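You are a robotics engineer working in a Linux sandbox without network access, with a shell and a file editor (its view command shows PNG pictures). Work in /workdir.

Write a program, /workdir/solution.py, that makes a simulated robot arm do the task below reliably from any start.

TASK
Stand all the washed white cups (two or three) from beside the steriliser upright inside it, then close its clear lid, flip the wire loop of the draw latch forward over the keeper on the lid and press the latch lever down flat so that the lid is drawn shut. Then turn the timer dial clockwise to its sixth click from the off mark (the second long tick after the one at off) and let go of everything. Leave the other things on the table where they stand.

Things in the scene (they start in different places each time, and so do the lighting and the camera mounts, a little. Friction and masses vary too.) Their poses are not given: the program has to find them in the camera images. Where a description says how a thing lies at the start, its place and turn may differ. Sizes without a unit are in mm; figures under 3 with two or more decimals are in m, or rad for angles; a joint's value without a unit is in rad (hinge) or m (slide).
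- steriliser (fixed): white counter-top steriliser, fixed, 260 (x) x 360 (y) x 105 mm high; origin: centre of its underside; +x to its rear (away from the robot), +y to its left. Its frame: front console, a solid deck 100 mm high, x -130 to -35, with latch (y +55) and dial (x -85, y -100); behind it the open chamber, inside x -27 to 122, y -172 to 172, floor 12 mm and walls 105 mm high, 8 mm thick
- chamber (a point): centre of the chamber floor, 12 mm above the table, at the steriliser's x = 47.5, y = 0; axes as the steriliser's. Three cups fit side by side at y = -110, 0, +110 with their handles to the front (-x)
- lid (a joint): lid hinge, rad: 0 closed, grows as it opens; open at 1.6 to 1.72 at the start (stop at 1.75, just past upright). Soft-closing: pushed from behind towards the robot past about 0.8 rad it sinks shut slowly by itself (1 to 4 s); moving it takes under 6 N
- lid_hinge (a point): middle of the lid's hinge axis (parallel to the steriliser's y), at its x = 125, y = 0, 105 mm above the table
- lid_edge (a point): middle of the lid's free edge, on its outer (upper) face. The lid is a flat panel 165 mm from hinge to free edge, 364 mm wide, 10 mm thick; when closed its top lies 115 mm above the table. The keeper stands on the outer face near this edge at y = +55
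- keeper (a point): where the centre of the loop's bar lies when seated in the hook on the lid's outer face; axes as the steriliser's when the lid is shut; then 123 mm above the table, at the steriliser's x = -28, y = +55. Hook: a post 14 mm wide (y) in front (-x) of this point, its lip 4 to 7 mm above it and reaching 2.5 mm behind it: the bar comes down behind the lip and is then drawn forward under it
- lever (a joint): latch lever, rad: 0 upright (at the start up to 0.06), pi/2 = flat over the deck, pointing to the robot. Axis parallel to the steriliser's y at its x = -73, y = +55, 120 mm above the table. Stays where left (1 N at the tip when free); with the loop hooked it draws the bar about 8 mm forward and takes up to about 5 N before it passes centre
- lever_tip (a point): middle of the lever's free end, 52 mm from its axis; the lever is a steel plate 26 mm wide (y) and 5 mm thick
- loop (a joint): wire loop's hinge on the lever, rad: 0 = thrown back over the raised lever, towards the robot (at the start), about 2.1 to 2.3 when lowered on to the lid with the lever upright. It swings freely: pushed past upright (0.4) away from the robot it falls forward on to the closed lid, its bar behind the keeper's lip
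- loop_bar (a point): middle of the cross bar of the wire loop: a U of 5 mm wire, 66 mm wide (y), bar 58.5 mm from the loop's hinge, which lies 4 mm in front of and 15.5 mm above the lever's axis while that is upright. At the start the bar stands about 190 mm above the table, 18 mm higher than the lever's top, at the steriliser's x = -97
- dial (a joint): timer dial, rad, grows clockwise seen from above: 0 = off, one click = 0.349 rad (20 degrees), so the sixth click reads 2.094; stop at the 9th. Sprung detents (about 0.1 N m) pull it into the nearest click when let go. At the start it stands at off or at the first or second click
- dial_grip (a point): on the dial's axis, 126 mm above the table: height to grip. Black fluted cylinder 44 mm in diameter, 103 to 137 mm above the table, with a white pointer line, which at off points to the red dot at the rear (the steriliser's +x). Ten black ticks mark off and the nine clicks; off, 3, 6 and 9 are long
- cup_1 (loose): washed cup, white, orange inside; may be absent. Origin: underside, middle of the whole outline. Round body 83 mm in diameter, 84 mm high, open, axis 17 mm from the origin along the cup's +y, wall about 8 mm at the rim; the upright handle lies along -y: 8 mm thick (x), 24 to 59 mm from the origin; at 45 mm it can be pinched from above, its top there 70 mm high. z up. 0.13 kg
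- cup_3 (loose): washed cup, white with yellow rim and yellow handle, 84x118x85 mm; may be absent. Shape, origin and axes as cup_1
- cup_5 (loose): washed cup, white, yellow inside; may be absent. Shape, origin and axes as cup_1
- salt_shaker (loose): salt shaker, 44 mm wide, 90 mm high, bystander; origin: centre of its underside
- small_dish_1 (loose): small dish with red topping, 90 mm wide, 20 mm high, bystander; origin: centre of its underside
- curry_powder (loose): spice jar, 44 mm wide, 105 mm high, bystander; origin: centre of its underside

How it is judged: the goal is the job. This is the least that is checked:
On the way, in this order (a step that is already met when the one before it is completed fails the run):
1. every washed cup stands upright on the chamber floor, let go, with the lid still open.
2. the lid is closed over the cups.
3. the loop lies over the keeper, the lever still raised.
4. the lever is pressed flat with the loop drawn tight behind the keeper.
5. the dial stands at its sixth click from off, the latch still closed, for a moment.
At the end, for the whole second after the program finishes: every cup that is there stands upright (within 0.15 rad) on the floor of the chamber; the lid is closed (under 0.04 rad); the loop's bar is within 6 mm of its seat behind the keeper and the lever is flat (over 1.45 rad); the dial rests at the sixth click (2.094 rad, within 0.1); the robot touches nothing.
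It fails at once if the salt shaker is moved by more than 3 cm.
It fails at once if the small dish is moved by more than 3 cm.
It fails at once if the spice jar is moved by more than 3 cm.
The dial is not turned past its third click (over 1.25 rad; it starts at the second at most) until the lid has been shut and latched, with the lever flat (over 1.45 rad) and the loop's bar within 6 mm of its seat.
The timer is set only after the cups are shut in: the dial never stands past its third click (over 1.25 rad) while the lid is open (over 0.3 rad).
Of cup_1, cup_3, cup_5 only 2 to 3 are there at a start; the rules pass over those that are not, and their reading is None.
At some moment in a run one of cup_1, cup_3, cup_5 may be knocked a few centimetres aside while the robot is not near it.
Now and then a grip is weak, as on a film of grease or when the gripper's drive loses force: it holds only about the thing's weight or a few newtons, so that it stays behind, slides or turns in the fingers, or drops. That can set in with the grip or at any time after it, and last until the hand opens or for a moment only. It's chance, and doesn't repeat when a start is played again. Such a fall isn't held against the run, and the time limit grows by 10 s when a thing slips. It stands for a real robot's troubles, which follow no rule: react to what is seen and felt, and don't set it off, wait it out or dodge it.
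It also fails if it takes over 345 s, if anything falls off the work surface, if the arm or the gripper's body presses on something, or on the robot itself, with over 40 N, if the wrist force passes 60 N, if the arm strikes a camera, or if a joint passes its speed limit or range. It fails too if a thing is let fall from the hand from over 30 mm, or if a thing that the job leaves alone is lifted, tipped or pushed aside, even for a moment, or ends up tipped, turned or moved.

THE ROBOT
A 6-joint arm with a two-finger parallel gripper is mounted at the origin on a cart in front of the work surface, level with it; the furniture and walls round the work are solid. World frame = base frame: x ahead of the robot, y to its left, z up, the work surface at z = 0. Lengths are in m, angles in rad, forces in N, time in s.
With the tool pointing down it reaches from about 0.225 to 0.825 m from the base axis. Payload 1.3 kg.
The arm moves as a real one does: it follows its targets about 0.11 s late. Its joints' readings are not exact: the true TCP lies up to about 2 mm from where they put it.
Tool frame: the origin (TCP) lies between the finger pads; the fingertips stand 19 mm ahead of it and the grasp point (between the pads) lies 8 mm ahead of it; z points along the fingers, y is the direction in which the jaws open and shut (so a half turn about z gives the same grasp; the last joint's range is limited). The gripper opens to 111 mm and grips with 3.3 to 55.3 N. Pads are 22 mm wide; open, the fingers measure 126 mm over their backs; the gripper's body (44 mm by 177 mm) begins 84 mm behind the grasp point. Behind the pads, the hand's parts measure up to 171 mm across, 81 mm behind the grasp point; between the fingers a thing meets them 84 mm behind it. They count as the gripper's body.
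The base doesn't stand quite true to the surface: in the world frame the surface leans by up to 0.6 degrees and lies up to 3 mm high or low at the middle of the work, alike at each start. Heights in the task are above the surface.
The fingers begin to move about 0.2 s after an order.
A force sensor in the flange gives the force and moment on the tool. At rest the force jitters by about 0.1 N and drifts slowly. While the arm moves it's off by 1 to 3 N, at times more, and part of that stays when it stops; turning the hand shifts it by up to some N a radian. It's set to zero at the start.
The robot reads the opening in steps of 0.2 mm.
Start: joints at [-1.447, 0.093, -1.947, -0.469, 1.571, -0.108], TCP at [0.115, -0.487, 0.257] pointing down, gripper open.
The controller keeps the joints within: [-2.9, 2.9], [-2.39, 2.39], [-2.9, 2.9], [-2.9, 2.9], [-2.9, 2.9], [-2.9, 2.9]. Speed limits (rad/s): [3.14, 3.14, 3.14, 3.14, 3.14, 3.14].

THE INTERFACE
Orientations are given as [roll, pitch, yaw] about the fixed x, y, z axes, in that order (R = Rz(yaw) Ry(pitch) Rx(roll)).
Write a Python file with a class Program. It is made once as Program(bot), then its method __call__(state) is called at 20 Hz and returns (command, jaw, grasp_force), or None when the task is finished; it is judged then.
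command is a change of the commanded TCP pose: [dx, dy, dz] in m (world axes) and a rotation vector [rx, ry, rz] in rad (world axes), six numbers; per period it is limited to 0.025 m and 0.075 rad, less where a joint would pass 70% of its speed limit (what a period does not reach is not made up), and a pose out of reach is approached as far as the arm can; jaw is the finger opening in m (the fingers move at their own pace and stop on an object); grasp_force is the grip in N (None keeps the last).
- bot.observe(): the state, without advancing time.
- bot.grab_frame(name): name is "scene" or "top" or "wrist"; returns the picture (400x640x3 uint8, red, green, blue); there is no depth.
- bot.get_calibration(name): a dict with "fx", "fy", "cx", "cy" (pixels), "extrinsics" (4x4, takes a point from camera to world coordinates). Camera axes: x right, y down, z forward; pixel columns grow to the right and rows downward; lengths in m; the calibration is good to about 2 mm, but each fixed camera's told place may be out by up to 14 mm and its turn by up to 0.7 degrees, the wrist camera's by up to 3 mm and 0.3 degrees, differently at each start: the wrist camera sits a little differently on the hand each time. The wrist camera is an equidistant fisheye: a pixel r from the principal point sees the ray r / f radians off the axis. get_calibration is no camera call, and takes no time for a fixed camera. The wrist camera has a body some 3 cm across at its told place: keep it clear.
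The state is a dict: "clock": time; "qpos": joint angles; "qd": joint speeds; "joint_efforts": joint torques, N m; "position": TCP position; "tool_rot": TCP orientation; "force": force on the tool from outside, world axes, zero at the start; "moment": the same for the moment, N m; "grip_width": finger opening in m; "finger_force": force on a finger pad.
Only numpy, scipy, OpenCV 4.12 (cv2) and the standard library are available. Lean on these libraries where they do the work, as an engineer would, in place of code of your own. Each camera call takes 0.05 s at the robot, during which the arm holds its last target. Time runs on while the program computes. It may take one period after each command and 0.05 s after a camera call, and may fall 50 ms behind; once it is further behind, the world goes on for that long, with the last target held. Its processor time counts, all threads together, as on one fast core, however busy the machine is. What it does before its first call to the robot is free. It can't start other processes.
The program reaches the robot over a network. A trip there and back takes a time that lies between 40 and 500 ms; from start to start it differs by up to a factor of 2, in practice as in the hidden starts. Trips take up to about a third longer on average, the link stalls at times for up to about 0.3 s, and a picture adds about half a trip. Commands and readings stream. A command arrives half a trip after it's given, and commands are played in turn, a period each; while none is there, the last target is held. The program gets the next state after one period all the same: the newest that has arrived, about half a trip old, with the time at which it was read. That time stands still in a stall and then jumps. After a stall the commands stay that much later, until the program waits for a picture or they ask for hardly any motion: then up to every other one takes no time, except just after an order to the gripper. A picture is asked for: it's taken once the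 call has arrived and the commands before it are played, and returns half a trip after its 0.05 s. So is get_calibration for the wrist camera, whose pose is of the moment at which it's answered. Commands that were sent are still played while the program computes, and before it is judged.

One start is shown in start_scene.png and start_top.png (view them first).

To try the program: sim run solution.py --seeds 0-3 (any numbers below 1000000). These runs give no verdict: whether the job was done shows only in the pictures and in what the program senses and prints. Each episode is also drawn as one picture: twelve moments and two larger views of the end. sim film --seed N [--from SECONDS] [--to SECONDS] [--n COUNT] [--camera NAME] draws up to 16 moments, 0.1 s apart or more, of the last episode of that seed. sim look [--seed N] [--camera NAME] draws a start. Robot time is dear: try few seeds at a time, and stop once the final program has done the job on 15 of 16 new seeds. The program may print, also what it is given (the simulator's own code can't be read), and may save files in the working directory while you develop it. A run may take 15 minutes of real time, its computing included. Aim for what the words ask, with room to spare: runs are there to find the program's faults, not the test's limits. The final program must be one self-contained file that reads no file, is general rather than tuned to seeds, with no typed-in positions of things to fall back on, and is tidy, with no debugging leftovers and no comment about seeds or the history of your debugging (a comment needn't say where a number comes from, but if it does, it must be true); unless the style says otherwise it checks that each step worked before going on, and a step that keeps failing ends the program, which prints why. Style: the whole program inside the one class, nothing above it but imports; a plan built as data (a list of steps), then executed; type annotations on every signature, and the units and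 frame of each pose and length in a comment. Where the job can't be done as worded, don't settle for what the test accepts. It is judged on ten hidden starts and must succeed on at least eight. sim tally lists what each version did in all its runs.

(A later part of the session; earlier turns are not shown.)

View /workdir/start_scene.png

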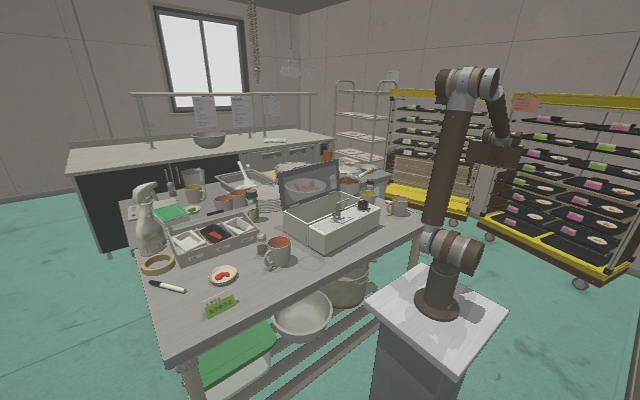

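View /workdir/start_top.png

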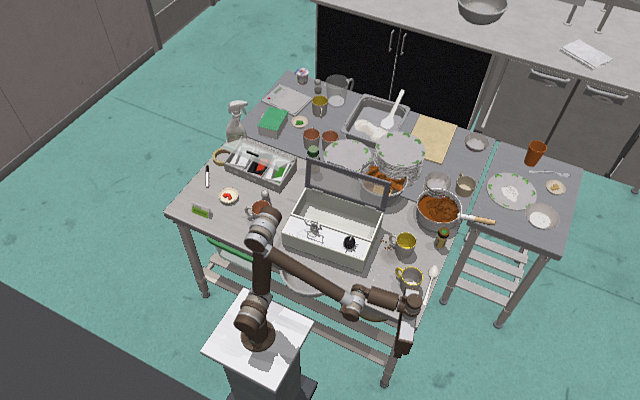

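```bash
cd /workdir; cp solution.py dev/old1.py; cat > solution.py <<'E'
from functools import partial
from typing import Any, Callable, Generator, NamedTuple, Optional

import cv2
import numpy as np
from scipy.optimize import least_squares, linear_sum_assignment
from scipy.spatial.distance import cdist
from scipy.spatial.transform import Rotation


class Program:
    """Loads the cups into the steriliser, shuts and latches its lid and sets its timer.

    Lengths are in m, angles in rad, forces in N and times in s throughout. Frames:
      world  the robot's base: x ahead, y left, z up.
      box    the steriliser: origin in the middle of its underside, x to its rear, y left, z up.
      tool   origin at the TCP, z along the fingers, y along the jaws, x towards the camera.
    A hand pose is [x, y, z, yaw, lean] (m, rad, world): the TCP, the heading of the tool's
    x axis, and the angle by which the fingers point ahead of straight down along that heading.
    """

    # A motion yields one command a period and may return a result.
    Motion = Generator[np.ndarray, None, Any]

    class Failed(Exception):
        """A step did not work; the message says why."""

    class Step(NamedTuple):
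        name: str
        action: Callable[[], Generator]
        tries: int

    class View(NamedTuple):
        light: np.ndarray  # brightness, 0 to 255
        warm: np.ndarray  # high on orange and yellow, 0 on grey
        green: np.ndarray  # high on green, 0 on grey
        camera: np.ndarray  # 4x4, camera to world, as told (m)

    class Cup(NamedTuple):
        rim: np.ndarray  # centre of the rim (m, world)
        radius: float  # of the rim's coloured part, as seen (m)
        handle: float  # heading of the handle (rad, world)

    PERIOD = 0.05  # s

    # Hand (m, tool frame).
    TIP = 0.019  # fingertips ahead of the TCP
    GRASP = 0.008  # grasp point ahead of the TCP
    PAD = 0.011  # half a finger's width
    FINGER = 0.010  # a finger's thickness
    OPEN = 0.111  # widest opening
    ARM_OFFSET = 0.054  # m; the wrist lies this far to the left of the arm's plane
    WRIST_RANGE = 2.65  # rad; the part of the last joint's range that is planned with

    # Cups (m).
    CUP_RADIUS = 0.0415
    CUP_HEIGHT = 0.084
    HANDLE_REACH = (0.05, 0.06, 0.07)  # from the cup's axis to discs that cover the handle
    HANDLE_RADIUS = 0.006  # of those discs
    GRIP_DEPTH = 0.028  # grasp point below the rim
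    PLAY = 0.004  # between the cup and each opened finger
    LEAN = 0.24  # rad; leaning the hand keeps its camera clear of the open lid
    CUP_GRIP = 20.0  # N

    # Steriliser (m, box frame).
    FLOOR = 0.012  # z
    WALL = 0.105  # z of the walls' top
    SLOT = 0.108  # y of the outer cups, either way
    LID_HINGE = np.array([0.125, 0.0, 0.105])
    LEVER_AXIS = np.array([-0.073, 0.055, 0.120])
    DIAL_TOP = np.array([-0.085, -0.100, 0.137])
    DIAL_RADIUS = 0.022
    CLICK = 0.349  # rad
    # Footprints: front x, rear x, half width (m, box).
    CASE = (-0.130, 0.130, 0.180)
    CHAMBER = (-0.027, 0.122, 0.172)
    OPEN_LID = (0.122, 0.160, 0.182)
    FITTINGS = (-0.107, -0.063, 0.122)  # latch and dial
    # White edges seen from above: both ends (m, box), and the direction to the white side.
    EDGES = (
        ((-0.020, 0.172, 0.105), (0.115, 0.172, 0.105), (0, 1, 0)),
        ((-0.020, 0.180, 0.105), (0.115, 0.180, 0.105), (0, -1, 0)),
        ((-0.020, -0.172, 0.105), (0.115, -0.172, 0.105), (0, -1, 0)),
        ((-0.020, -0.180, 0.105), (0.115, -0.180, 0.105), (0, 1, 0)),
        ((-0.027, -0.165, 0.105), (-0.027, 0.165, 0.105), (-1, 0, 0)),
        ((0.122, -0.165, 0.105), (0.122, 0.165, 0.105), (1, 0, 0)),
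        ((-0.130, -0.165, 0.100), (-0.130, 0.165, 0.100), (1, 0, 0)),
    )

    # The stretch of the work surface that is searched: x from, x to, y from, y to (m, world).
    AREA = (0.24, 0.80, -0.62, 0.62)
    # TCP heights (m, world).
    HIGH = 0.33  # clears the open lid
    LOW = 0.24  # clears everything but the open lid

    def __init__(self, bot: Any) -> None:
        self.bot = bot
        self.state: dict = {}
        self.pose = np.zeros(5)  # commanded hand pose (m, rad, world)
        self.jaw = self.OPEN  # commanded opening (m)
        self.grip = self.CUP_GRIP  # commanded grip (N)
        self.lens = np.zeros(3)  # wrist camera: f, cx, cy (pixels)
        self.mount = np.eye(4)  # camera to tool, as told (m)
        self.mount_fix = np.eye(4)  # true camera to told camera (m)
        self.box = np.eye(4)  # box to world (m)
        self.jars: list[np.ndarray] = []  # tops of the tall bystanders (m, world)
        self.cups: list[Program.Cup] = []  # the standing cups, as last seen
        self.count = 0  # how many cups there are
        self.missed = 0  # picks that have failed since the last good one
        self.held: Optional[Program.Cup] = None  # the cup in the hand, as it stood when gripped
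        self.held_yaw = 0.0  # the hand's yaw at that moment (rad, world)
        self.run = self.execute(self.plan())

    def __call__(self, state: dict) -> Optional[tuple[np.ndarray, float, float]]:
        self.state = state
        command = next(self.run, None)
        return None if command is None else (command, self.jaw, self.grip)

    # ------------------------------------------------------------------ plan

    def plan(self) -> list[Step]:
        return [
            self.Step("take up the arm", self.wake, 1),
            self.Step("find the steriliser and the cups", self.survey, 3),
            self.Step("load the first cup", partial(self.load, 1), 5),
            self.Step("load the second cup", partial(self.load, 2), 5),
            self.Step("load the third cup, if any", partial(self.load, 3), 5),
            self.Step("leave no cup outside", self.check_load, 3),
            self.Step("close the lid", self.close_lid, 3),
            self.Step("flip the loop over the keeper", self.flip_loop, 3),
            self.Step("press the lever flat", self.press_lever, 3),
            self.Step("set the timer", self.set_timer, 5),
            self.Step("withdraw", self.withdraw, 1),
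        ]

    def execute(self, plan: list[Step]) -> Motion:
        for step in plan:
            for attempt in range(1, step.tries + 1):
                try:
                    yield from step.action()
                    break
                except self.Failed as failure:
                    reason = str(failure)
                    print(f"{self.state['clock']:.0f} s: try {attempt} to {step.name}: {reason}.")
            else:
                print(f"Giving up: could not {step.name}, because {reason}.")
                yield from self.withdraw()
                return
        print(f"Done after {self.state['clock']:.0f} s: {self.count} cups shut in, timer set.")

    # -------------------------------------------------------------- geometry

    @staticmethod
    def frame(shift: Any, turn: Any) -> np.ndarray:
        """4x4 transform from a shift (m) and roll, pitch and yaw (rad)."""
        matrix = np.eye(4)
        matrix[:3, :3] = Rotation.from_euler("xyz", turn).as_matrix()
        matrix[:3, 3] = shift
        return matrix

    @staticmethod
    def apply(matrix: np.ndarray, points: Any) -> np.ndarray:
        """Points (m) taken through a 4x4 transform."""
        return np.asarray(points) @ matrix[:3, :3].T + matrix[:3, 3]

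    @staticmethod
    def heading(angle: Any) -> np.ndarray:
        """Level unit vectors at the given angles (rad) from x."""
        return np.stack([np.cos(angle), np.sin(angle), np.zeros_like(angle)], -1)

    @staticmethod
    def wrap(angle: Any) -> Any:
        """Angles (rad) brought within half a turn of zero."""
        return (angle + np.pi) % (2 * np.pi) - np.pi

    @staticmethod
    def around(point: np.ndarray, reach: float) -> tuple[float, float, float, float]:
        """The square area (m, world) within `reach` (m) of a point (m, world)."""
        return point[0] - reach, point[0] + reach, point[1] - reach, point[1] + reach

    @staticmethod
    def grid(area: tuple, height: float, cell: float) -> np.ndarray:
        """Level grid of points, `cell` (m) apart, over an area at a height (m, world)."""
        x, y = np.mgrid[area[0]:area[1]:cell, area[2]:area[3]:cell]
        return np.stack([x, y, np.full_like(x, height)], -1)

    @staticmethod
    def off_rectangle(points: np.ndarray, front: float, rear: float, half: float) -> np.ndarray:
        """Signed level distance (m) of points from front < x < rear, |y| < half (m, box)."""
        x, y = points[..., 0], points[..., 1]
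        over = np.stack([np.maximum(front - x, x - rear), np.abs(y) - half])
        return np.linalg.norm(np.maximum(over, 0), axis=0) + np.minimum(over.max(0), 0)

    @staticmethod
    def fit_circle(points: np.ndarray, guess: np.ndarray) -> tuple[np.ndarray, int]:
        """Level circle [x, y, radius] through points (m, world), and how many lie on it."""
        def misses(circle: np.ndarray) -> np.ndarray:
            return np.linalg.norm(points[:, :2] - circle[:2], axis=1) - circle[2]

        fit = least_squares(misses, guess, loss="cauchy", f_scale=0.0007, x_scale=0.001)
        return fit.x, int((np.abs(fit.fun) < 0.001).sum())

    def to_world(self, points: Any) -> np.ndarray:
        """Points (m) from the box frame into the world frame."""
        return self.apply(self.box, points)

    def to_box(self, points: Any) -> np.ndarray:
        """Points (m) from the world frame into the box frame."""
        return self.apply(np.linalg.inv(self.box), points)

    def box_yaw(self) -> float:
        """Heading of the box's x axis (rad, world)."""
        return float(np.arctan2(self.box[1, 0], self.box[0, 0]))

    def in_chamber(self, point: np.ndarray) -> bool:
        """Whether a point (m, world) lies over the chamber's floor."""
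        return bool(self.off_rectangle(self.to_box(point), *self.CHAMBER) < 0)

    def inside(self) -> list[Cup]:
        return [cup for cup in self.cups if self.in_chamber(cup.rim)]

    def outside(self) -> list[Cup]:
        return [cup for cup in self.cups if not self.in_chamber(cup.rim)]

    def off_walls(self, points: np.ndarray) -> np.ndarray:
        """Signed level distance (m) of points (m, box) from the steriliser's walls and console."""
        return np.maximum(self.off_rectangle(points, *self.CASE), -self.off_rectangle(points, *self.CHAMBER))

    def room(self, points: np.ndarray) -> np.ndarray:
        """Signed level distance (m) of points (m, box) from the steriliser, cups and jars."""
        discs = [(top, 0.022) for top in self.jars]  # centre (m, world), radius (m)
        for cup in self.cups:
            discs.append((cup.rim, self.CUP_RADIUS))
            discs += [(cup.rim + reach * self.heading(cup.handle), self.HANDLE_RADIUS)
                      for reach in self.HANDLE_REACH]
        room = self.off_walls(points)
        for centre, radius in discs:
            room = np.minimum(room, np.linalg.norm((points - self.to_box(centre))[..., :2], axis=-1) - radius)
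        return room

    def hand_room(self, rims: np.ndarray, turns: Any) -> np.ndarray:
        """Least gap (m) round the hand, open on cups at `rims` (m, box) at yaws (rad, box)."""
        ahead, across = self.heading(turns), self.heading(turns + np.pi / 2)
        back = self.CUP_RADIUS + self.PLAY + self.FINGER
        # Outline of the leaning hand from above: ahead of and across from the cup's axis (m).
        fingers = np.array([rims + x * ahead + y * across for x in (-0.019, -0.004, 0.011) for y in (-back, back)])
        body = np.array([rims + x * ahead + y * across for x in (-0.05, 0.004) for y in (-0.089, 0, 0.089)])
        camera, camera_radius = rims + 0.03 * ahead, 0.02
        return np.min([*self.room(fingers), *self.off_rectangle(body, *self.OPEN_LID),
                       *self.off_rectangle(body, *self.FITTINGS),
                       self.off_rectangle(camera, *self.OPEN_LID) - camera_radius], axis=0)

    def choose_grasp(self, cup: Cup) -> float:
        """The hand's yaw (rad, world) for gripping a cup round its body, clear of its handle."""
        bearing = np.arctan2(cup.rim[1], cup.rim[0]) - self.ARM_OFFSET / np.hypot(*cup.rim[:2])
        offsets = np.tile(np.linspace(-0.9, 0.9, 19), 2)  # rad, from square to the handle
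        wrists = self.wrap(cup.handle + np.repeat([0, np.pi], 19) + offsets - bearing)
        gaps = self.hand_room(self.to_box(cup.rim), bearing + wrists - self.box_yaw())
        gaps[np.abs(wrists) > (np.pi / 2 if self.in_chamber(cup.rim) else self.WRIST_RANGE)] = -1
        best = np.argmax(np.minimum(gaps, 0.02) - 0.008 * np.abs(offsets) - 0.001 * np.abs(wrists))
        if gaps[best] < -0.002:
            raise self.Failed("there is no room for the fingers round the cup")
        return float(bearing + wrists[best])

    def choose_spot(self, side: float, handle: float) -> Optional[tuple[np.ndarray, float]]:
        """Rim centre (m, world) and hand yaw (rad, world) for standing a cup in the chamber.

        `side` is the cup's y (m, box) and `handle` its handle's heading from the hand's (rad).
        The outer places are filled first. Returns None if the cups already there leave no room.
        """
        taken = [self.to_box(cup.rim)[1] for cup in self.inside()]
        free = [y for y in (self.SLOT, -self.SLOT) if all(abs(y - other) > 0.095 for other in taken)]
        slot = free[np.argmin(np.abs(np.subtract(free, side)))] if free else 0.0  # y (m, box)
        depth = 0.031 if np.cos(handle) > 0 else 0.061  # x (m, box); leaves room for the handle
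        x, y, turns = np.mgrid[0.019:0.08:0.003, -0.123:0.124:0.003, -0.9:0.91:0.1].reshape(3, -1)  # m, rad, box
        rims = np.stack([x, y, np.full_like(x, self.FLOOR + self.CUP_HEIGHT)], -1)
        handles = np.array([rims + reach * self.heading(turns + handle) for reach in self.HANDLE_REACH])
        gaps = np.min([self.hand_room(rims, turns), self.room(rims) - self.CUP_RADIUS,
                       *(self.room(handles) - self.HANDLE_RADIUS)], axis=0)
        merit = np.minimum(gaps, 0.008) - 0.1 * np.hypot(x - depth, y - slot) - 0.005 * np.abs(turns)
        merit[gaps < 0.003] = -np.inf
        best = merit.argmax()
        if np.isinf(merit[best]):
            return None
        return self.to_world(rims[best]), float(self.box_yaw() + turns[best])

    # ---------------------------------------------------------------- vision

    def make_view(self, picture: np.ndarray, camera: np.ndarray) -> View:
        """A view from a picture and the camera's told pose (4x4, m, world)."""
        red, green, blue = cv2.split(cv2.GaussianBlur(picture.astype(np.float32), (0, 0), 0.6))
        light = (red + green + blue) / 3
        # Capping red by green keeps the red finger pads from counting as orange.
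        warm = np.maximum(np.minimum(red, 2 * green) - blue, 0) / (light + 15)
        return self.View(light, warm, (green - np.maximum(red, blue)) / (light + 15), camera)

    def project(self, camera: np.ndarray, points: np.ndarray) -> np.ndarray:
        """Fisheye pixels of points (m, world) for a camera pose (4x4, m, world)."""
        local = (points - camera[:3, 3]) @ camera[:3, :3]
        radius = np.hypot(local[..., 0], local[..., 1]) + 1e-9
        scale = self.lens[0] * np.arctan2(radius, local[..., 2]) / radius
        return local[..., :2] * scale[..., None] + self.lens[1:]

    def sample(self, view: View, image: np.ndarray, points: np.ndarray) -> np.ndarray:
        """Values of one of a view's images at a 2-D array of points (m, world); NaN outside."""
        pixels = self.project(view.camera @ self.mount_fix, points).astype(np.float32)
        return cv2.remap(image, pixels, None, cv2.INTER_LINEAR, borderValue=np.nan)

    def strongest_rise(self, view: View, image: np.ndarray, points: np.ndarray, normals: np.ndarray,
                       reach: float, least: float) -> tuple[np.ndarray, np.ndarray]:
        """Where the image rises most along each normal, within `reach` (m) of each point (m, world).

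        Returns the places (m, world) and whether the rise over 2 mm exceeds `least` there.
        """
        offsets = np.arange(-reach - 0.001, reach + 0.0011, 0.00025)  # m
        values = self.sample(view, image, points[:, None] + offsets[:, None] * normals[:, None])
        rise = np.nan_to_num(values[:, 8:] - values[:, :-8])
        peak = rise.argmax(1)
        found = (rise.max(1) > least) & (peak > 0) & (peak < rise.shape[1] - 1)
        return points + offsets[peak + 4, None] * normals, found

    def edge_points(self, spacing: float) -> tuple[np.ndarray, np.ndarray]:
        """Points `spacing` (m) apart on the white edges (m, box), and their normals (box)."""
        points, normals = [], []
        for start, end, normal in self.EDGES:
            count = int(np.linalg.norm(np.subtract(end, start)) / spacing)
            points.append(np.linspace(start, end, count))
            normals.append(np.tile(normal, (count, 1)))
        return np.vstack(points), np.vstack(normals).astype(float)

    def find_box(self, view: View) -> tuple[float, np.ndarray]:
        """Match score (0 to 1) and rough pose (4x4, m, world) of the steriliser seen from above."""
        cell, half = 0.003, 80  # m; cells of the template each way
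        grid = self.grid(self.AREA, self.WALL, cell)
        light = np.log(np.nan_to_num(self.sample(view, view.light, grid), nan=80.0) + 10)
        slopes = [np.clip(np.gradient(light, axis=axis), -0.1, 0.1) for axis in (0, 1)]
        points, normals = self.edge_points(cell)
        best = (0.0, np.eye(4))
        for yaw in np.arange(-0.7, 0.7, 0.02):
            turn = self.frame(np.zeros(3), [0, 0, yaw])
            cells = np.rint(self.apply(turn, points)[:, :2] / cell).astype(int) + half
            score = np.zeros_like(light)
            for axis, slope in enumerate(slopes):
                template = np.zeros((2 * half + 1,) * 2, np.float32)
                np.add.at(template, tuple(cells.T), self.apply(turn, normals)[:, axis])
                score += cv2.filter2D(slope, -1, template, borderType=cv2.BORDER_CONSTANT)
            peak = np.unravel_index(score.argmax(), score.shape)
            value = float(score[peak]) / (0.1 * len(points))
            if value > best[0]:
                best = (value, self.frame(grid[peak] * (1, 1, 0), [0, 0, yaw]))
        return best

    def fit_box(self, views: list[View]) -> float:
        """Refines the steriliser's pose and the camera's seat on the hand from the edges seen.

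        Returns the share of the edge points that agree with the result to a pixel.
        """
        points, normals = self.edge_points(0.008)
        start, seen = self.box, []
        # The unknowns and their likely sizes: the box's shift (m) and turn (rad), then the camera's.
        guess = np.zeros(12)
        spread = np.repeat([0.05, 0.003, 0.006, 0.2, 0.002, 0.003], [2, 1, 2, 1, 3, 3])

        def poses(x: np.ndarray) -> tuple[np.ndarray, np.ndarray]:
            return start @ self.frame(x[:3], x[3:6]), self.frame(x[6:9], x[9:])

        def misses(x: np.ndarray) -> np.ndarray:
            box, fix = poses(x)
            return np.concatenate([((self.project(told @ fix, self.apply(box, model)) - pixels) * across).sum(1)
                                   for told, model, pixels, across in seen])

        def costs(x: np.ndarray) -> np.ndarray:
            miss = misses(x)
            return np.r_[miss / (1 + miss ** 2) ** 0.25, 3 * x / spread]

        for reach in (0.007, 0.004, 0.003):  # m
            seen.clear()
            sideways = normals @ self.box[:3, :3].T
            for view in views:
                places, found = self.strongest_rise(view, view.light, self.to_world(points), sideways, reach, 12)
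                camera = view.camera @ self.mount_fix
                pixels = self.project(camera, places[found])
                along = self.project(camera, (places + 0.001 * np.cross(sideways, self.box[:3, 2]))[found]) - pixels
                across = along[:, ::-1] * (1, -1) / np.linalg.norm(along, axis=1, keepdims=True)
                seen.append((view.camera, points[found], pixels, across))
            guess = least_squares(costs, guess, x_scale=spread, max_nfev=12).x
            self.box, self.mount_fix = poses(guess)
        return float((np.abs(misses(guess)) < 1).sum()) / (len(points) * len(views))

    def find_rims(self, view: View, area: tuple) -> list[np.ndarray]:
        """Rough centres (m, world) of the orange or yellow rims in an area (m, world)."""
        cell = 0.002  # m
        grid = self.grid(area, self.box[2, 3] + self.CUP_HEIGHT + self.FLOOR / 2, cell)
        warm = np.nan_to_num(self.sample(view, view.warm, grid))
        widened = cv2.dilate(warm, np.ones((3, 3), np.uint8))
        votes = np.zeros_like(warm)
        rays = self.heading(np.linspace(0, 2 * np.pi, 32, endpoint=False))
        for ray in rays:
            on, beyond = (np.rint(-radius / cell * ray[:2]).astype(int) for radius in (0.0385, 0.048))  # m
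            votes += np.roll(widened, on, (0, 1)) - np.roll(warm, beyond, (0, 1)) > 0.25
        votes = cv2.GaussianBlur(votes / len(rays), (0, 0), 0.8)
        rims = []
        while votes.max() > 0.5:
            rims.append(grid[np.unravel_index(votes.argmax(), votes.shape)])
            votes[np.linalg.norm(grid - rims[-1], axis=2) < 0.07] = 0
        return rims

    def fit_rim(self, view: View, guess: np.ndarray) -> Optional[tuple[np.ndarray, float]]:
        """Centre (m, world) and radius (m) of the rim near `guess` (m, world), at its height."""
        rays = self.heading(np.linspace(0, 2 * np.pi, 72, endpoint=False))
        circle = np.r_[guess[:2], self.CUP_RADIUS]
        for reach in (0.008, 0.003):  # m
            ring = np.r_[circle[:2], guess[2]] + circle[2] * rays
            places, found = self.strongest_rise(view, view.warm, ring, -rays, reach, 0.1)
            if found.sum() < 25:
                return None
            circle, support = self.fit_circle(places[found], circle)
        return (np.r_[circle[:2], guess[2]], float(circle[2])) if support >= 25 else None

    def find_handle(self, views: list[View], rim: np.ndarray) -> float:
        """Heading (rad, world) of the light or yellow strip that stands out from a rim (m, world)."""
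        angles = np.radians(np.arange(0, 360, 2))
        radii = np.linspace(0.048, 0.070, 12)  # m, from the cup's axis
        below = 0.014 + 20 * (radii - 0.052) ** 2  # m, below the rim: the handle arches down
        spine = rim + self.heading(angles)[:, None] * radii[:, None] - np.outer(below, [0, 0, 1])
        aside = 0.0065 * self.heading(angles + np.pi / 2)[:, None]  # m, world
        score = np.zeros(len(angles))
        for view in views:
            for image, most in ((np.log(view.light + 10), 0.15), (view.warm / 2, 0.25)):
                middle, left, right = (self.sample(view, image, spine + side * aside) for side in (0, 1, -1))
                score += np.clip(np.nan_to_num(middle - np.maximum(left, right)), -0.03, most).mean(1)
        score[self.off_walls(self.to_box(spine)).min(1) < 0] = -np.inf
        return float(angles[score.argmax()])

    def see_cups(self, views: list[View], area: tuple) -> list[Cup]:
        """The upright cups in an area (m, world); given several views, two must agree on each."""
        sightings = []  # level distance from the camera (m), rim (m, world), radius (m)
        for view in views:
            for rough in self.find_rims(view, area):
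                height = self.CUP_HEIGHT + self.FLOOR * self.in_chamber(rough)  # m, box
                fit = self.fit_rim(view, self.to_world(np.r_[self.to_box(rough)[:2], height]))
                if fit is not None and abs(fit[1] - self.CUP_RADIUS) < 0.0045:
                    sightings.append((np.linalg.norm(view.camera[:2, 3] - rough[:2]), *fit))
        cups = []
        for index in np.argsort([sighting[0] for sighting in sightings]):
            _, rim, radius = sightings[index]
            agreeing = sum(np.linalg.norm(rim - other) < 0.012 for _, other, _ in sightings)
            if agreeing >= min(2, len(views)) and all(np.linalg.norm(rim - cup.rim) > 0.06 for cup in cups):
                cups.append(self.Cup(rim, radius, self.find_handle(views, rim)))
        return cups

    def track_cups(self, view: View, area: tuple) -> list[int]:
        """Moves the known cups to where a view shows them in an area (m, world).

        Returns the indices of those that were seen.
        """
        seen = self.see_cups([view], area)
        if not seen or not self.cups:
            return []
        reach = 0.1  # m; no knock takes a cup further
        moves = np.minimum(cdist([cup.rim for cup in self.cups], [cup.rim for cup in seen]), reach)
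        pairs = [(old, new) for old, new in zip(*linear_sum_assignment(moves)) if moves[old, new] < reach]
        for old, new in pairs:
            self.cups[old] = self.cups[old]._replace(rim=seen[new].rim)
        return [int(old) for old, _ in pairs]

    def find_jars(self, views: list[View]) -> list[np.ndarray]:
        """Tops (m, world) of the spice jar and of the two best matches for the salt shaker."""
        cell = 0.002  # m
        radius = np.hypot(*np.mgrid[-10:11, -10:11]).astype(np.float32) * cell
        spot, disc, ring = (mask.astype(np.float32)
                            for mask in (radius <= 0.008, radius <= 0.016, np.abs(radius - 0.017) < 0.002))
        dome = disc * ((radius ** 2)[disc > 0].mean() - radius ** 2)
        shaker_grid, jar_grid = (self.grid(self.AREA, self.box[2, 3] + top, cell) for top in (0.087, 0.105))
        shaker, jar = [], []
        for view in views:
            # The shaker's cap is a shaded dome; the jar's is brown round a green middle.
            light = np.log(np.nan_to_num(self.sample(view, view.light, shaker_grid)) + 10)
            spread = cv2.filter2D(light ** 2, -1, disc) - cv2.filter2D(light, -1, disc) ** 2 / disc.sum()
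            shaker.append(cv2.filter2D(light, -1, dome / np.linalg.norm(dome)) / np.sqrt(spread + 0.6))
            green, warm = (np.clip(np.nan_to_num(self.sample(view, image, jar_grid)), 0, 0.4)
                           for image in (view.green, view.warm))
            jar.append(cv2.filter2D(green, -1, spot / spot.sum()) * cv2.filter2D(warm, -1, ring / ring.sum()))
        tops = []
        for scores, grid, wanted in ((jar, jar_grid, 1), (shaker, shaker_grid, 2)):
            local = self.to_box(grid)
            possible = (self.room(local) > 0.015) & (self.off_rectangle(local, *self.CASE) > 0)
            score = np.sort(scores, axis=0)[-2:].mean(0) * possible
            for _ in range(wanted):
                tops.append(grid[np.unravel_index(score.argmax(), score.shape)])
                score[np.linalg.norm(grid - tops[-1], axis=2) < 0.044] = 0
        return tops

    def held_rim(self, view: View, expected: np.ndarray) -> Optional[np.ndarray]:
        """Centre (m, world) of the held cup's rim, which may have slid from `expected` (m, world)."""
        rays = self.heading(np.linspace(0, 2 * np.pi, 72, endpoint=False))
        centres = expected - np.outer(np.arange(-0.02, 0.045, 0.002), [0, 0, 1])
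        inner, outer = (self.sample(view, view.warm, centres[:, None] + (self.held.radius + side) * rays)
                        for side in (-0.0015, 0.0015))
        fit = self.fit_rim(view, centres[np.nan_to_num(inner - outer).mean(1).argmax()])
        if fit is None:
            return None
        eye = (view.camera @ self.mount_fix)[:3, 3]
        return eye + (fit[0] - eye) * self.held.radius / fit[1]

    def lid_edge(self, view: View) -> Optional[float]:
        """How far behind its shut place (m, box x) the lid's dark edge shows; None if it doesn't."""
        across = np.r_[np.linspace(-0.165, 0.005, 25), np.linspace(0.105, 0.165, 10)]  # m, box y
        edge = self.to_world([(-0.040, y, self.WALL) for y in across])
        forward = np.tile(-self.box[:3, 0], (len(edge), 1))
        places, found = self.strongest_rise(view, view.light, edge, forward, 0.008, 12)
        wall, deck = (self.sample(view, view.light, (edge + side * forward)[None]) for side in (-0.009, 0.005))
        if found.mean() < 0.5 or not np.median(wall / deck) < 0.8:
            return None
        return float(np.median(((edge - places) * forward).sum(1)[found]))

    def loop_down(self, view: View) -> bool:
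        """Whether both legs of the loop are seen reaching across the white deck to the lid."""
        for leg in self.LEVER_AXIS[1] + np.array([-0.033, 0.033]):  # m, box y
            strip = [[(x, y, 0.124) for y in leg + np.linspace(-0.016, 0.016, 33)]
                     for x in np.linspace(-0.066, -0.048, 10)]  # m, box
            profile = np.median(self.sample(view, view.light, self.to_world(strip)), axis=0)
            if not profile[14:19].min() < 0.91 * min(profile[:14].max(), profile[19:].max()):
                return False
        return True

    def read_dial(self, view: View) -> tuple[np.ndarray, float]:
        """Centre of the dial's top (m, box) and its pointer's angle, clockwise from off (rad)."""
        angles = np.radians(np.arange(0, 360, 2))
        rays = self.heading(self.box_yaw() - angles)
        top = self.to_world(self.DIAL_TOP)
        places, found = self.strongest_rise(view, view.light, top + self.DIAL_RADIUS * rays, rays, 0.005, 12)
        if found.mean() < 0.5:
            raise self.Failed("the dial is not to be seen")
        top[:2] = self.fit_circle(places[found], np.r_[top[:2], self.DIAL_RADIUS])[0][:2]
        radii = np.linspace(0.008, 0.018, 8)  # m, from the dial's axis
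        spokes = self.sample(view, view.light, top + rays[:, None] * radii[:, None]).mean(1)
        if not spokes.max() > 1.5 * np.median(spokes):
            raise self.Failed("the dial's pointer is not to be seen")
        weights = np.maximum(spokes - (spokes.max() + np.median(spokes)) / 2, 0)
        pointer = np.angle((weights * np.exp(1j * angles)).sum())
        return self.to_box(top), float(self.wrap(pointer - np.pi / 2) + np.pi / 2)

    # ------------------------------------------------------------ hand poses

    @staticmethod
    def orientation(pose: np.ndarray) -> Rotation:
        """Tool to world rotation of a hand pose (m, rad, world)."""
        return Rotation.from_euler("xyz", [np.pi, -pose[4], pose[3]])

    def tool_frame(self, state: dict) -> np.ndarray:
        """Tool to world transform (4x4, m) as a state reads it."""
        return self.frame(state["position"], state["tool_rot"])

    def read_pose(self) -> np.ndarray:
        """The hand pose (m, rad, world) as the arm reads it."""
        _, pitch, yaw = self.state["tool_rot"]
        return np.r_[self.state["position"], self.pose[3] + self.wrap(yaw - self.pose[3]), -pitch]

    def hand_at(self, point: np.ndarray, yaw: float, lean: float, ahead: float) -> np.ndarray:
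        """Hand pose (m, rad, world) with `point` (m, world) on its axis, `ahead` (m) of the TCP."""
        pose = np.r_[point, yaw, lean]
        pose[:3] -= self.orientation(pose).apply([0, 0, ahead])
        return pose

    def tips_at(self, point: Any, turn: float = 0.0) -> np.ndarray:
        """Upright hand pose (m, rad, world) with the fingertips at a point and yaw (m, rad, box)."""
        return self.hand_at(self.to_world(point), self.box_yaw() + turn, 0.0, self.TIP)

    def grasp_pose(self, rim: np.ndarray, yaw: float, lift: float = 0.0) -> np.ndarray:
        """Hand pose (m, rad, world) that holds a cup `lift` (m) above a rim place (m, world)."""
        return self.hand_at(rim + (0, 0, lift - self.GRIP_DEPTH), yaw, self.LEAN, self.GRASP)

    def camera_over(self, point: np.ndarray, yaw: float, height: float) -> np.ndarray:
        """Upright hand pose at a yaw and TCP height with the camera over `point` (m, rad, world)."""
        return np.r_[(point - self.mount[0, 3] * self.heading(yaw))[:2], height, yaw, 0.0]

    # ---------------------------------------------------------------- motion

    def wait(self, duration: float) -> Motion:
        for _ in range(round(duration / self.PERIOD)):
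            yield np.zeros(6)

    def move(self, *poses: np.ndarray, speed: float = 0.25, turn_rate: float = 1.0,
             stop: Optional[Callable[[], bool]] = None) -> Motion:
        """Moves smoothly (m/s, rad/s) through hand poses (m, rad, world); True if `stop` cut it short."""
        corners = np.vstack([self.pose, *poses])
        legs = np.diff(corners, axis=0)
        times = np.r_[0, np.cumsum(np.maximum(np.linalg.norm(legs[:, :3], axis=1) / speed,
                                              np.linalg.norm(legs[:, 3:], axis=1) / turn_rate) + 1e-6)]
        ticks = np.linspace(0, times[-1], int(times[-1] / self.PERIOD) + 2)
        ramp = np.hanning(9)[1:-1]
        steps = [np.convolve(np.diff(np.interp(ticks, times, axis)), ramp / ramp.sum()) for axis in corners.T]
        for step in np.transpose(steps):
            if stop is not None and stop():
                return True
            before, self.pose = self.orientation(self.pose), self.pose + step
            yield np.r_[step[:3], (self.orientation(self.pose) * before.inv()).as_rotvec()]
        return False

    def settle(self, stop: Optional[Callable[[], bool]] = None) -> Motion:
        """Waits for the arm to be read at rest at its target; returns True if `stop` came first."""
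        calm, clock = 0, self.state["clock"]
        for _ in range(round(3.0 / self.PERIOD)):
            yield np.zeros(6)
            if stop is not None and stop():
                return True
            if self.state["clock"] > clock:
                clock, miss = self.state["clock"], np.abs(self.read_pose() - self.pose)
                there = miss[:3].max() < 0.0015 and miss[3:].max() < 0.01  # m, rad
                calm = calm + 1 if there and np.abs(self.state["qd"]).max() < 0.03 else 0
                if calm >= 3:
                    break
        return False

    def losing_cup(self) -> bool:
        """Whether the held cup has left the hand. Tightens the grip as soon as that slackens."""
        if self.held is None:
            return False
        if self.state["finger_force"] < 0.8 * self.CUP_GRIP:
            self.grip = 2 * self.CUP_GRIP
        return bool(self.state["grip_width"] < 2 * self.CUP_RADIUS - 0.012)

    def guard(self, limit: float) -> Callable[[], bool]:
        """A test of whether the force has changed by `limit` (N) from now, or a cup is lost."""
        rest = np.array(self.state["force"])

        def tripped() -> bool:
            return self.losing_cup() or bool(np.linalg.norm(self.state["force"] - rest) > limit)

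        return tripped

    def feel(self, *poses: np.ndarray, speed: float, limit: float) -> Motion:
        """Moves (m/s) through hand poses (m, rad, world) until a force (N) is met; True if it was."""
        yield from self.settle()
        stop = self.guard(limit)
        touched = (yield from self.move(*poses, speed=speed, stop=stop)) or (yield from self.settle(stop))
        if touched:
            yield from self.move(np.r_[self.state["position"], self.pose[3:]], speed=0.1)
        return touched

    def probe(self, depth: float, limit: float) -> Motion:
        """Lowers the hand by up to `depth` (m) until a force (N) is met; returns whether it was.

        The target waits whenever it is 2 mm ahead of the reading, however late that comes.
        """
        yield from self.settle()
        stop, bottom = self.guard(limit), self.pose[2] - depth
        for _ in range(round(20.0 / self.PERIOD)):
            height = self.state["position"][2]  # m, world
            if stop():
                yield from self.move(np.r_[self.pose[:2], height, self.pose[3:]])
                return True
            if height < bottom + 0.0005:
                break
            step = 0.0004 * (self.pose[2] > max(bottom, height - 0.002))  # m
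            self.pose[2] -= step
            yield np.array([0, 0, -step, 0, 0, 0])
        return False

    def rise(self, height: float) -> Motion:
        """Moves straight up to at least a TCP height (m, world)."""
        if self.pose[2] < height - 0.001:
            yield from self.move(np.r_[self.pose[:2], height, self.pose[3:]])

    def travel(self, pose: np.ndarray, height: float) -> Motion:
        """Goes to a hand pose (m, rad, world) by way of a safe TCP height (m, world)."""
        yield from self.move(np.r_[self.pose[:2], max(height, self.pose[2]), self.pose[3:]],
                             np.r_[pose[:2], max(height, pose[2]), pose[3:]], pose)

    def set_jaw(self, opening: float) -> Motion:
        """Orders an opening (m) and waits until the fingers reach it or close on something."""
        self.jaw = opening
        widths, clock = [self.state["grip_width"]], self.state["clock"]
        for _ in range(round(4.0 / self.PERIOD)):
            yield np.zeros(6)
            if self.state["clock"] > clock:
                clock = self.state["clock"]
                widths.append(self.state["grip_width"])
                closed_on = len(widths) > 5 and np.ptp(widths[-5:]) < 0.0003 and widths[0] - widths[-1] > 0.002
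                if closed_on or abs(widths[-1] - opening) < 0.001:
                    return

    def look(self) -> Motion:
        """Returns the wrist camera's view once the arm is at rest."""
        yield from self.settle()
        picture = self.bot.grab_frame("wrist")
        return self.make_view(picture, self.tool_frame(self.bot.observe()) @ self.mount)

    def look_down(self, point: Any, height: float, via: float, turn: float = 0.0) -> Motion:
        """Returns the view from over a point, at a yaw (m, rad, box).

        `height` is the TCP's height there and `via` the least on the way (m, world).
        """
        yield from self.travel(self.camera_over(self.to_world(point), self.box_yaw() + turn, height), via)
        return (yield from self.look())

    # ------------------------------------------------------- finding things

    def wake(self) -> Motion:
        """Reads the wrist camera's calibration and matches the commanded pose to the arm's."""
        told = self.bot.get_calibration("wrist")
        self.lens = np.array([told["fx"], told["cx"], told["cy"]])
        self.mount = np.linalg.inv(self.tool_frame(self.bot.observe())) @ told["extrinsics"]
        self.pose = self.read_pose()
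        yield from self.rise(self.pose[2] + 0.1)
        yield from self.wait(3.0)
        self.pose = self.read_pose()

    def scan(self) -> Motion:
        """Returns views of the right, the middle and the left of the work from high above."""
        yield from self.rise(self.LOW)
        self.jaw = self.OPEN
        views = {}
        for y in sorted((-0.33, 0.0, 0.33), reverse=bool(self.pose[1] > 0)):  # m, world
            yield from self.travel(np.array([0.45, y, 0.42, 0.0, 0.0]), self.HIGH)  # m, rad, world
            views[y] = yield from self.look()
        return [views[y] for y in sorted(views)]

    def survey(self) -> Motion:
        views = yield from self.scan()
        score, self.box = self.find_box(views[1])
        if score < 0.4:
            raise self.Failed("the steriliser is not to be seen")
        # Views with the hand turned tell the camera's seat apart from the steriliser's place.
        turned = []
        for turn in (0.9, -0.9):  # rad, box
            turned.append((yield from self.look_down([-0.03, 0, 0], self.HIGH, self.HIGH, turn)))  # m, box
        if self.fit_box(views + turned) < 0.4:
            raise self.Failed("the steriliser's edges do not fit its shape")
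        self.cups, self.jars = self.see_cups(views, self.AREA), []
        self.count = len(self.cups)
        if not 2 <= self.count <= 3:
            raise self.Failed(f"{self.count} cups are to be seen, not two or three")
        self.jars = self.find_jars(views)

    def find_cups(self) -> Motion:
        """Looks the whole surface over for cups."""
        self.cups = self.see_cups((yield from self.scan()), self.AREA)
        self.count = min(max(self.count, len(self.cups)), 3)

    def inspect(self, index: int) -> Motion:
        """Takes a cup off the list and returns it as seen from close above.

        It is looked at with the hand turned two ways, as its shadow can hide the handle.
        """
        yield from self.rise(self.LOW)
        self.jaw = self.OPEN
        views = []
        for _ in range(4):
            last = self.cups[index].rim
            near_lid = self.off_rectangle(self.to_box(last), *self.OPEN_LID) < 0.12  # m
            yaw = np.arctan2(last[1], last[0]) + (-0.5 if views else 0.5)  # rad, world
            pose = self.camera_over(last, yaw, self.HIGH if near_lid else self.LOW)
            yield from self.travel(pose, pose[2] if views else self.HIGH)
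            view = yield from self.look()
            if index not in self.track_cups(view, self.around(last, 0.2)):
                break
            rim = self.cups[index].rim
            views = views + [view] if np.linalg.norm(rim - last) < 0.012 else []
            if len(views) == 2:
                return self.cups.pop(index)._replace(handle=self.find_handle(views, rim))
        del self.cups[index]
        raise self.Failed("the cup is no longer where it was")

    # ------------------------------------------------------------------ cups

    def require_cup(self) -> None:
        """Fails the step if the cup has left the hand."""
        if self.losing_cup():
            self.held = None
            raise self.Failed("the cup has slipped out of the hand")

    def see_held(self) -> Motion:
        """Returns a view and how far (m, world) the cup has moved in the hand, None if unseen."""
        view = yield from self.look()
        self.require_cup()
        tool = view.camera @ np.linalg.inv(self.mount)
        expected = self.apply(tool, [0, 0, self.GRASP]) + (0, 0, self.GRIP_DEPTH)
        rim = self.held_rim(view, expected)
        return view, None if rim is None else rim - expected

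    def release(self) -> Motion:
        """Opens the hand a little and lifts it straight off the cup."""
        self.held = None
        yield from self.set_jaw(2 * (self.CUP_RADIUS + self.PLAY))
        yield from self.move(self.pose + (0, 0, 0.06, 0, 0), speed=0.1)  # m, world

    def pick(self, cup: Cup) -> Motion:
        """Grips a cup, lifts it just off its support and checks that it has come along."""
        yaw = self.choose_grasp(cup)
        roomy = self.hand_room(self.to_box(cup.rim), yaw - self.box_yaw()) > 0.01  # m
        self.jaw, self.grip = 2 * (self.CUP_RADIUS + self.PLAY * (1 + roomy)), self.CUP_GRIP
        above = self.grasp_pose(cup.rim, yaw, 0.075)
        yield from self.move(np.r_[above[:2], self.pose[2], above[3:]])
        yield from self.move(above)
        fit = self.fit_rim((yield from self.look()), cup.rim)
        if fit is None or abs(fit[1] - self.CUP_RADIUS) > 0.0045:
            raise self.Failed("the cup has moved")
        rim, radius = fit
        if (yield from self.feel(self.grasp_pose(rim, yaw, 0.055), self.grasp_pose(rim, yaw), speed=0.05, limit=7)):
            raise self.Failed("a finger has met something beside the cup")
        yield from self.set_jaw(0.0)
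        if abs(self.state["grip_width"] - 2 * self.CUP_RADIUS) > 0.007:
            yield from self.release()
            raise self.Failed("the fingers have not closed on the cup's body")
        self.held, self.held_yaw = self.Cup(rim, radius, cup.handle), yaw
        yield from self.move(self.grasp_pose(rim, yaw, 0.015), speed=0.06)
        _, shift = yield from self.see_held()
        if shift is None or shift[2] < -0.004 or self.state["finger_force"] < 0.8 * self.grip:
            yield from self.probe(0.015, 3)
            yield from self.release()
            self.cups.append(cup)
            raise self.Failed("the grip on the cup is weak")

    def carry(self, *stops: tuple[np.ndarray, float]) -> Motion:
        """Takes the cup over places at hand yaws (m, rad, world), clear of the walls and the lid."""
        height = self.box[2, 3] + self.WALL + 0.045 + self.CUP_HEIGHT  # of the rim (m, world)
        path = [self.grasp_pose(place, yaw, height - place[2]) for place, yaw in stops]
        yield from self.move(np.r_[self.pose[:2], path[0][2], self.pose[3:]], *path, speed=0.2, stop=self.losing_cup)
        self.require_cup()

    def set_down(self, rim: np.ndarray, yaw: float) -> Motion:
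        """Lowers the cup at a hand yaw until it stands at `rim` (m, rad, world), and lets it go."""
        _, shift = yield from self.see_held()
        margin = 0.03 if shift is None else 0.004  # m above the expected touch
        aim = rim if shift is None else rim - shift
        end = self.grasp_pose(aim, yaw, margin)
        if not (yield from self.feel(np.r_[end[:2], self.pose[2] - 0.01, end[3:]], end, speed=0.07, limit=7)):
            yield from self.probe(margin + 0.012, 3)
        self.require_cup()
        if self.pose[2] > self.grasp_pose(aim, yaw, 0.008)[2]:
            # An early touch: either the cup has slid down in the fingers or it has hit something.
            _, shift = yield from self.see_held()
            if shift is None or self.pose[2] + shift[2] > self.grasp_pose(rim, yaw, 0.008)[2]:
                raise self.Failed("the cup has met something on its way down")
        yield from self.release()

    def place(self) -> Motion:
        """Stands the cup in the hand in the chamber, or back where it was if there is no room."""
        cup, handle = self.held, self.held.handle - self.held_yaw
        x, y, _ = self.to_box(cup.rim)
        chamber = self.around(self.to_world([0.03, 0, 0]), 0.22)
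        # The cup comes in over a side wall, between the latch and the open lid (m, box). Until
        # then it keeps to the front, as tall things stand beside the steriliser's rear.
        beside, within = ((self.to_world(point), self.box_yaw()) for point in
                          ([np.clip(x, -0.08, 0.03), np.sign(y) * 0.24, 0], [0.04, np.sign(y) * self.SLOT, 0]))
        way_in = [] if self.in_chamber(cup.rim) else [beside, within]
        if way_in and self.inside():
            entered = self.in_chamber(self.pose[:3])
            yield from self.carry(*([within, beside] if entered else [beside]))
            view, _ = yield from self.see_held()
            self.track_cups(view, chamber)
        spot = self.choose_spot(y, handle)
        if spot is None:
            yield from self.carry((cup.rim, self.held_yaw))
            yield from self.set_down(cup.rim, self.held_yaw)
            self.cups.append(cup)
            raise self.Failed("a cup in the chamber stands in the way")
        rim, yaw = spot
        yield from self.carry(*way_in, spot)
        yield from self.set_down(rim, yaw)
        self.cups.append(self.Cup(rim, cup.radius, yaw + handle))
        seen = self.track_cups((yield from self.look_down([0.03, 0, 0], self.HIGH, self.HIGH)), chamber)
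        self.cups = [other for index, other in enumerate(self.cups)
                     if index in seen or not self.in_chamber(other.rim)]

    def next_cup(self) -> int:
        """Index of the cup to move: one that blocks the chamber, or else one from outside.

        Those outside are taken from the left; after a failed pick the next one gets a turn.
        """
        sides = np.array([self.to_box(cup.rim)[1] for cup in self.cups])  # m, box y
        inside = np.array([self.in_chamber(cup.rim) for cup in self.cups])
        handles = (-0.5, 0.5, np.pi - 0.5, np.pi + 0.5)  # rad, from the hand's heading
        if inside.any() and not all(self.choose_spot(0.0, handle) for handle in handles):
            return int(np.where(inside, np.abs(sides), np.inf).argmin())
        waiting = [index for index in np.argsort(-sides) if not inside[index]]
        return int(waiting[self.missed % len(waiting)])

    def load(self, number: int) -> Motion:
        """Sees to it that `number` cups, or all that there are, stand in the chamber."""
        for _ in range(4):
            if self.held is None:
                if len(self.cups) < self.count:
                    yield from self.find_cups()
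                if len(self.inside()) >= min(number, self.count):
                    return
                if not self.outside():
                    raise self.Failed("a cup is not to be seen standing upright anywhere")
                index = self.next_cup()
                self.missed += 1
                yield from self.pick((yield from self.inspect(index)))
                self.missed = 0
            yield from self.place()
        raise self.Failed("the cups do not stay in place in the chamber")

    def check_load(self) -> Motion:
        """Looks the surface over once more and loads any cup that is still outside."""
        if self.held is None:
            yield from self.find_cups()
        yield from self.load(self.count)

    # --------------------------------------------------- lid, latch and dial

    def close_lid(self) -> Motion:
        def behind(angle: float) -> np.ndarray:
            """Hand pose (m, rad, world) with the fingertips' edge on the lid at an angle (rad)."""
            up, out = np.array([-np.cos(angle), 0, np.sin(angle)]), np.array([np.sin(angle), 0, np.cos(angle)])
            return self.tips_at(self.LID_HINGE + 0.14 * up + 0.01 * out + (self.PAD, -0.02, 0))  # m, box

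        self.jaw = 0.0
        arc = [behind(angle) for angle in np.linspace(1.92, 0.6, 14)]
        yield from self.travel(arc[0], self.HIGH)
        if (yield from self.feel(*arc, speed=0.07, limit=15)):
            raise self.Failed("the lid does not give way")
        # From in front, an edge that is still raised shows behind its place.
        last = self.lid_edge((yield from self.look_down([-0.12, 0, 0], self.LOW, self.LOW + 0.03)))  # m, box
        for _ in range(8):
            yield from self.wait(0.5)
            edge = self.lid_edge((yield from self.look()))
            if edge is not None and last is not None and edge < 0.004 and last - edge < 0.0006:
                return
            last = edge
        raise self.Failed("the lid has not sunk shut")

    def require_loop(self) -> Motion:
        """Fails the step unless the loop lies forward over the keeper."""
        view = yield from self.look_down(self.LEVER_AXIS + (0.015, 0, 0), self.LOW, self.LOW)  # m, box
        if not self.loop_down(view):
            raise self.Failed("the loop does not lie over the keeper")

    def flip_loop(self) -> Motion:
        # The fingertips pass above the lever's top and below the loop's bar (m, box).
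        start, end = ([x, self.LEVER_AXIS[1], 0.181] for x in (-0.130, -0.062))
        yield from self.travel(self.tips_at(start), self.LOW)
        yield from self.feel(self.tips_at(end), speed=0.04, limit=8)
        yield from self.require_loop()

    def press_lever(self) -> Motion:
        def behind(angle: float, gap: float = 0.0) -> np.ndarray:
            """Hand pose (m, rad, world) with the fingertips `gap` (m) off the lever at an angle (rad)."""
            up, out = np.array([-np.sin(angle), 0, np.cos(angle)]), np.array([np.cos(angle), 0, np.sin(angle)])
            contact = self.LEVER_AXIS + (0.04 + 0.004 * angle) * up + (0.0025 + gap) * out  # m, box
            return self.tips_at(contact + (self.PAD, 0, 0))

        yield from self.travel(behind(0.0, 0.01), self.LOW)
        if (yield from self.feel(*map(behind, np.linspace(0, 1.4, 12)), speed=0.025, limit=20)):
            raise self.Failed("the lever is stuck")
        touched = yield from self.probe(0.013, 6)
        tips = self.to_box(self.state["position"])[2] - self.TIP  # m, box z
        if not touched or tips > self.LEVER_AXIS[2] + 0.010:
            raise self.Failed("the lever does not lie flat")
        yield from self.require_loop()

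    def see_dial(self) -> Motion:
        """Returns the centre of the dial's top (m, box) and its pointer's angle (rad)."""
        return self.read_dial((yield from self.look_down(self.DIAL_TOP, 0.19, 0.19)))  # m, world

    def set_timer(self) -> Motion:
        goal, opening = 6 * self.CLICK, 2 * self.DIAL_RADIUS + 0.016  # rad, m
        self.jaw, self.grip = opening, 14.0
        top, pointer = yield from self.see_dial()
        turn = goal - pointer  # rad, clockwise
        on, above = np.r_[top[:2], 0.120], np.r_[top[:2], 0.150]  # fingertips (m, box)
        yield from self.travel(self.tips_at(above, turn / 2), self.pose[2])
        if (yield from self.feel(self.tips_at(on, turn / 2), speed=0.04, limit=8)):
            raise self.Failed("a finger has landed on the dial")
        yield from self.set_jaw(0.0)
        yield from self.move(self.tips_at(on, -turn / 2), turn_rate=0.6)
        yield from self.settle()
        yield from self.set_jaw(opening)
        yield from self.move(self.tips_at(above, -turn / 2), speed=0.1)
        _, pointer = yield from self.see_dial()
        if abs(pointer - goal) > 0.08:
            raise self.Failed(f"the dial stands at click {pointer / self.CLICK:.1f}")

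    def withdraw(self) -> Motion:
        if self.held is None:
            yield from self.rise(self.HIGH)
        yield from self.settle()
E
cat >> dev/rec.txt <<'E'
    def held_rim(s,v,e):
        r=super().held_rim(v,e); s.note('hold',None if r is None else (r-e)*1e3,s.state['grip_width'],round(s.state['finger_force'],1)); return r
    def note(s,*a): s.notes=getattr(s,'notes',[])+[(round(s.state['clock'],1),)+a]; s.shots[-1]['notes']=s.notes
    def choose_grasp(s,c):
        y=super().choose_grasp(c); print('%.0f grasp'%s.state['clock'],s.to_box(c.rim)[:2],'handle %.2f yaw %.2f gap %.3f'%(c.handle,y,s.hand_room(s.to_box(c.rim),y-s.box_yaw()))); return y
    def set_down(s,rim,yaw):
        print('%.0f spot'%s.state['clock'],s.to_box(rim)[:2],round(yaw-s.box_yaw(),2)); yield from super().set_down(rim,yaw)
    def close_lid(s):
        print('final',[s.to_box(c.rim)[:2] for c in s.cups],'box',s.box[:3,3],round(s.box_yaw(),2),'jars',[j[:2] for j in s.jars]); yield from super().close_lid()
    def lid_edge(s,v):
        r=super().lid_edge(v); s.note('lid',r); return r
    def read_dial(s,v):
        r=super().read_dial(v); s.note('dial',r[1]/s.CLICK); return r
E
cat > dev/chk.py <<'E'
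import pickle,sys,numpy as np
from scipy.ndimage import median_filter
np.set_printoptions(precision=1,suppress=True,linewidth=170)
for f in sys.argv[1:]:
    log,sh=pickle.load(open(f,'rb')); F=np.array([l[0]['force'] for l in log]); t=np.array([l[0]['clock'] for l in log])
    d=np.linalg.norm(median_filter(F,(3,1))-median_filter(F,(41,1)),axis=1)
    ev={}
    for i in np.where(d>5.5)[0]:
        k=(log[i][3],int(t[i]//5)*5); ev[k]=max(ev.get(k,0),round(d[i],1))
    q=np.abs([l[0]['qpos'] for l in log]).max(0)
    print(f,'qmax',q,{k:float(v) for k,v in ev.items() if not k[0].startswith(('press_lever','set_timer'))})
    ff=[(round(l[0]['clock'],1),round(l[0]['finger_force'],1)) for l in log if 'place' in l[3] and l[2]==0 and abs(l[0]['finger_force']-20)>3]
    if ff: print('  weak',ff[0],ff[-1])
    n=[s['notes'] for s in sh if 'notes' in s]
    if n: print('  ',[x for x in n[-1] if x[1]!='hold' or x[2] is None or abs(x[2]).max()>3.5])
E
python3 dev/chk.py d/b_*.pkl; dev/run.sh c 2,5,8,9,10,11; python3 dev/chk.py d/c_*.pkl
```

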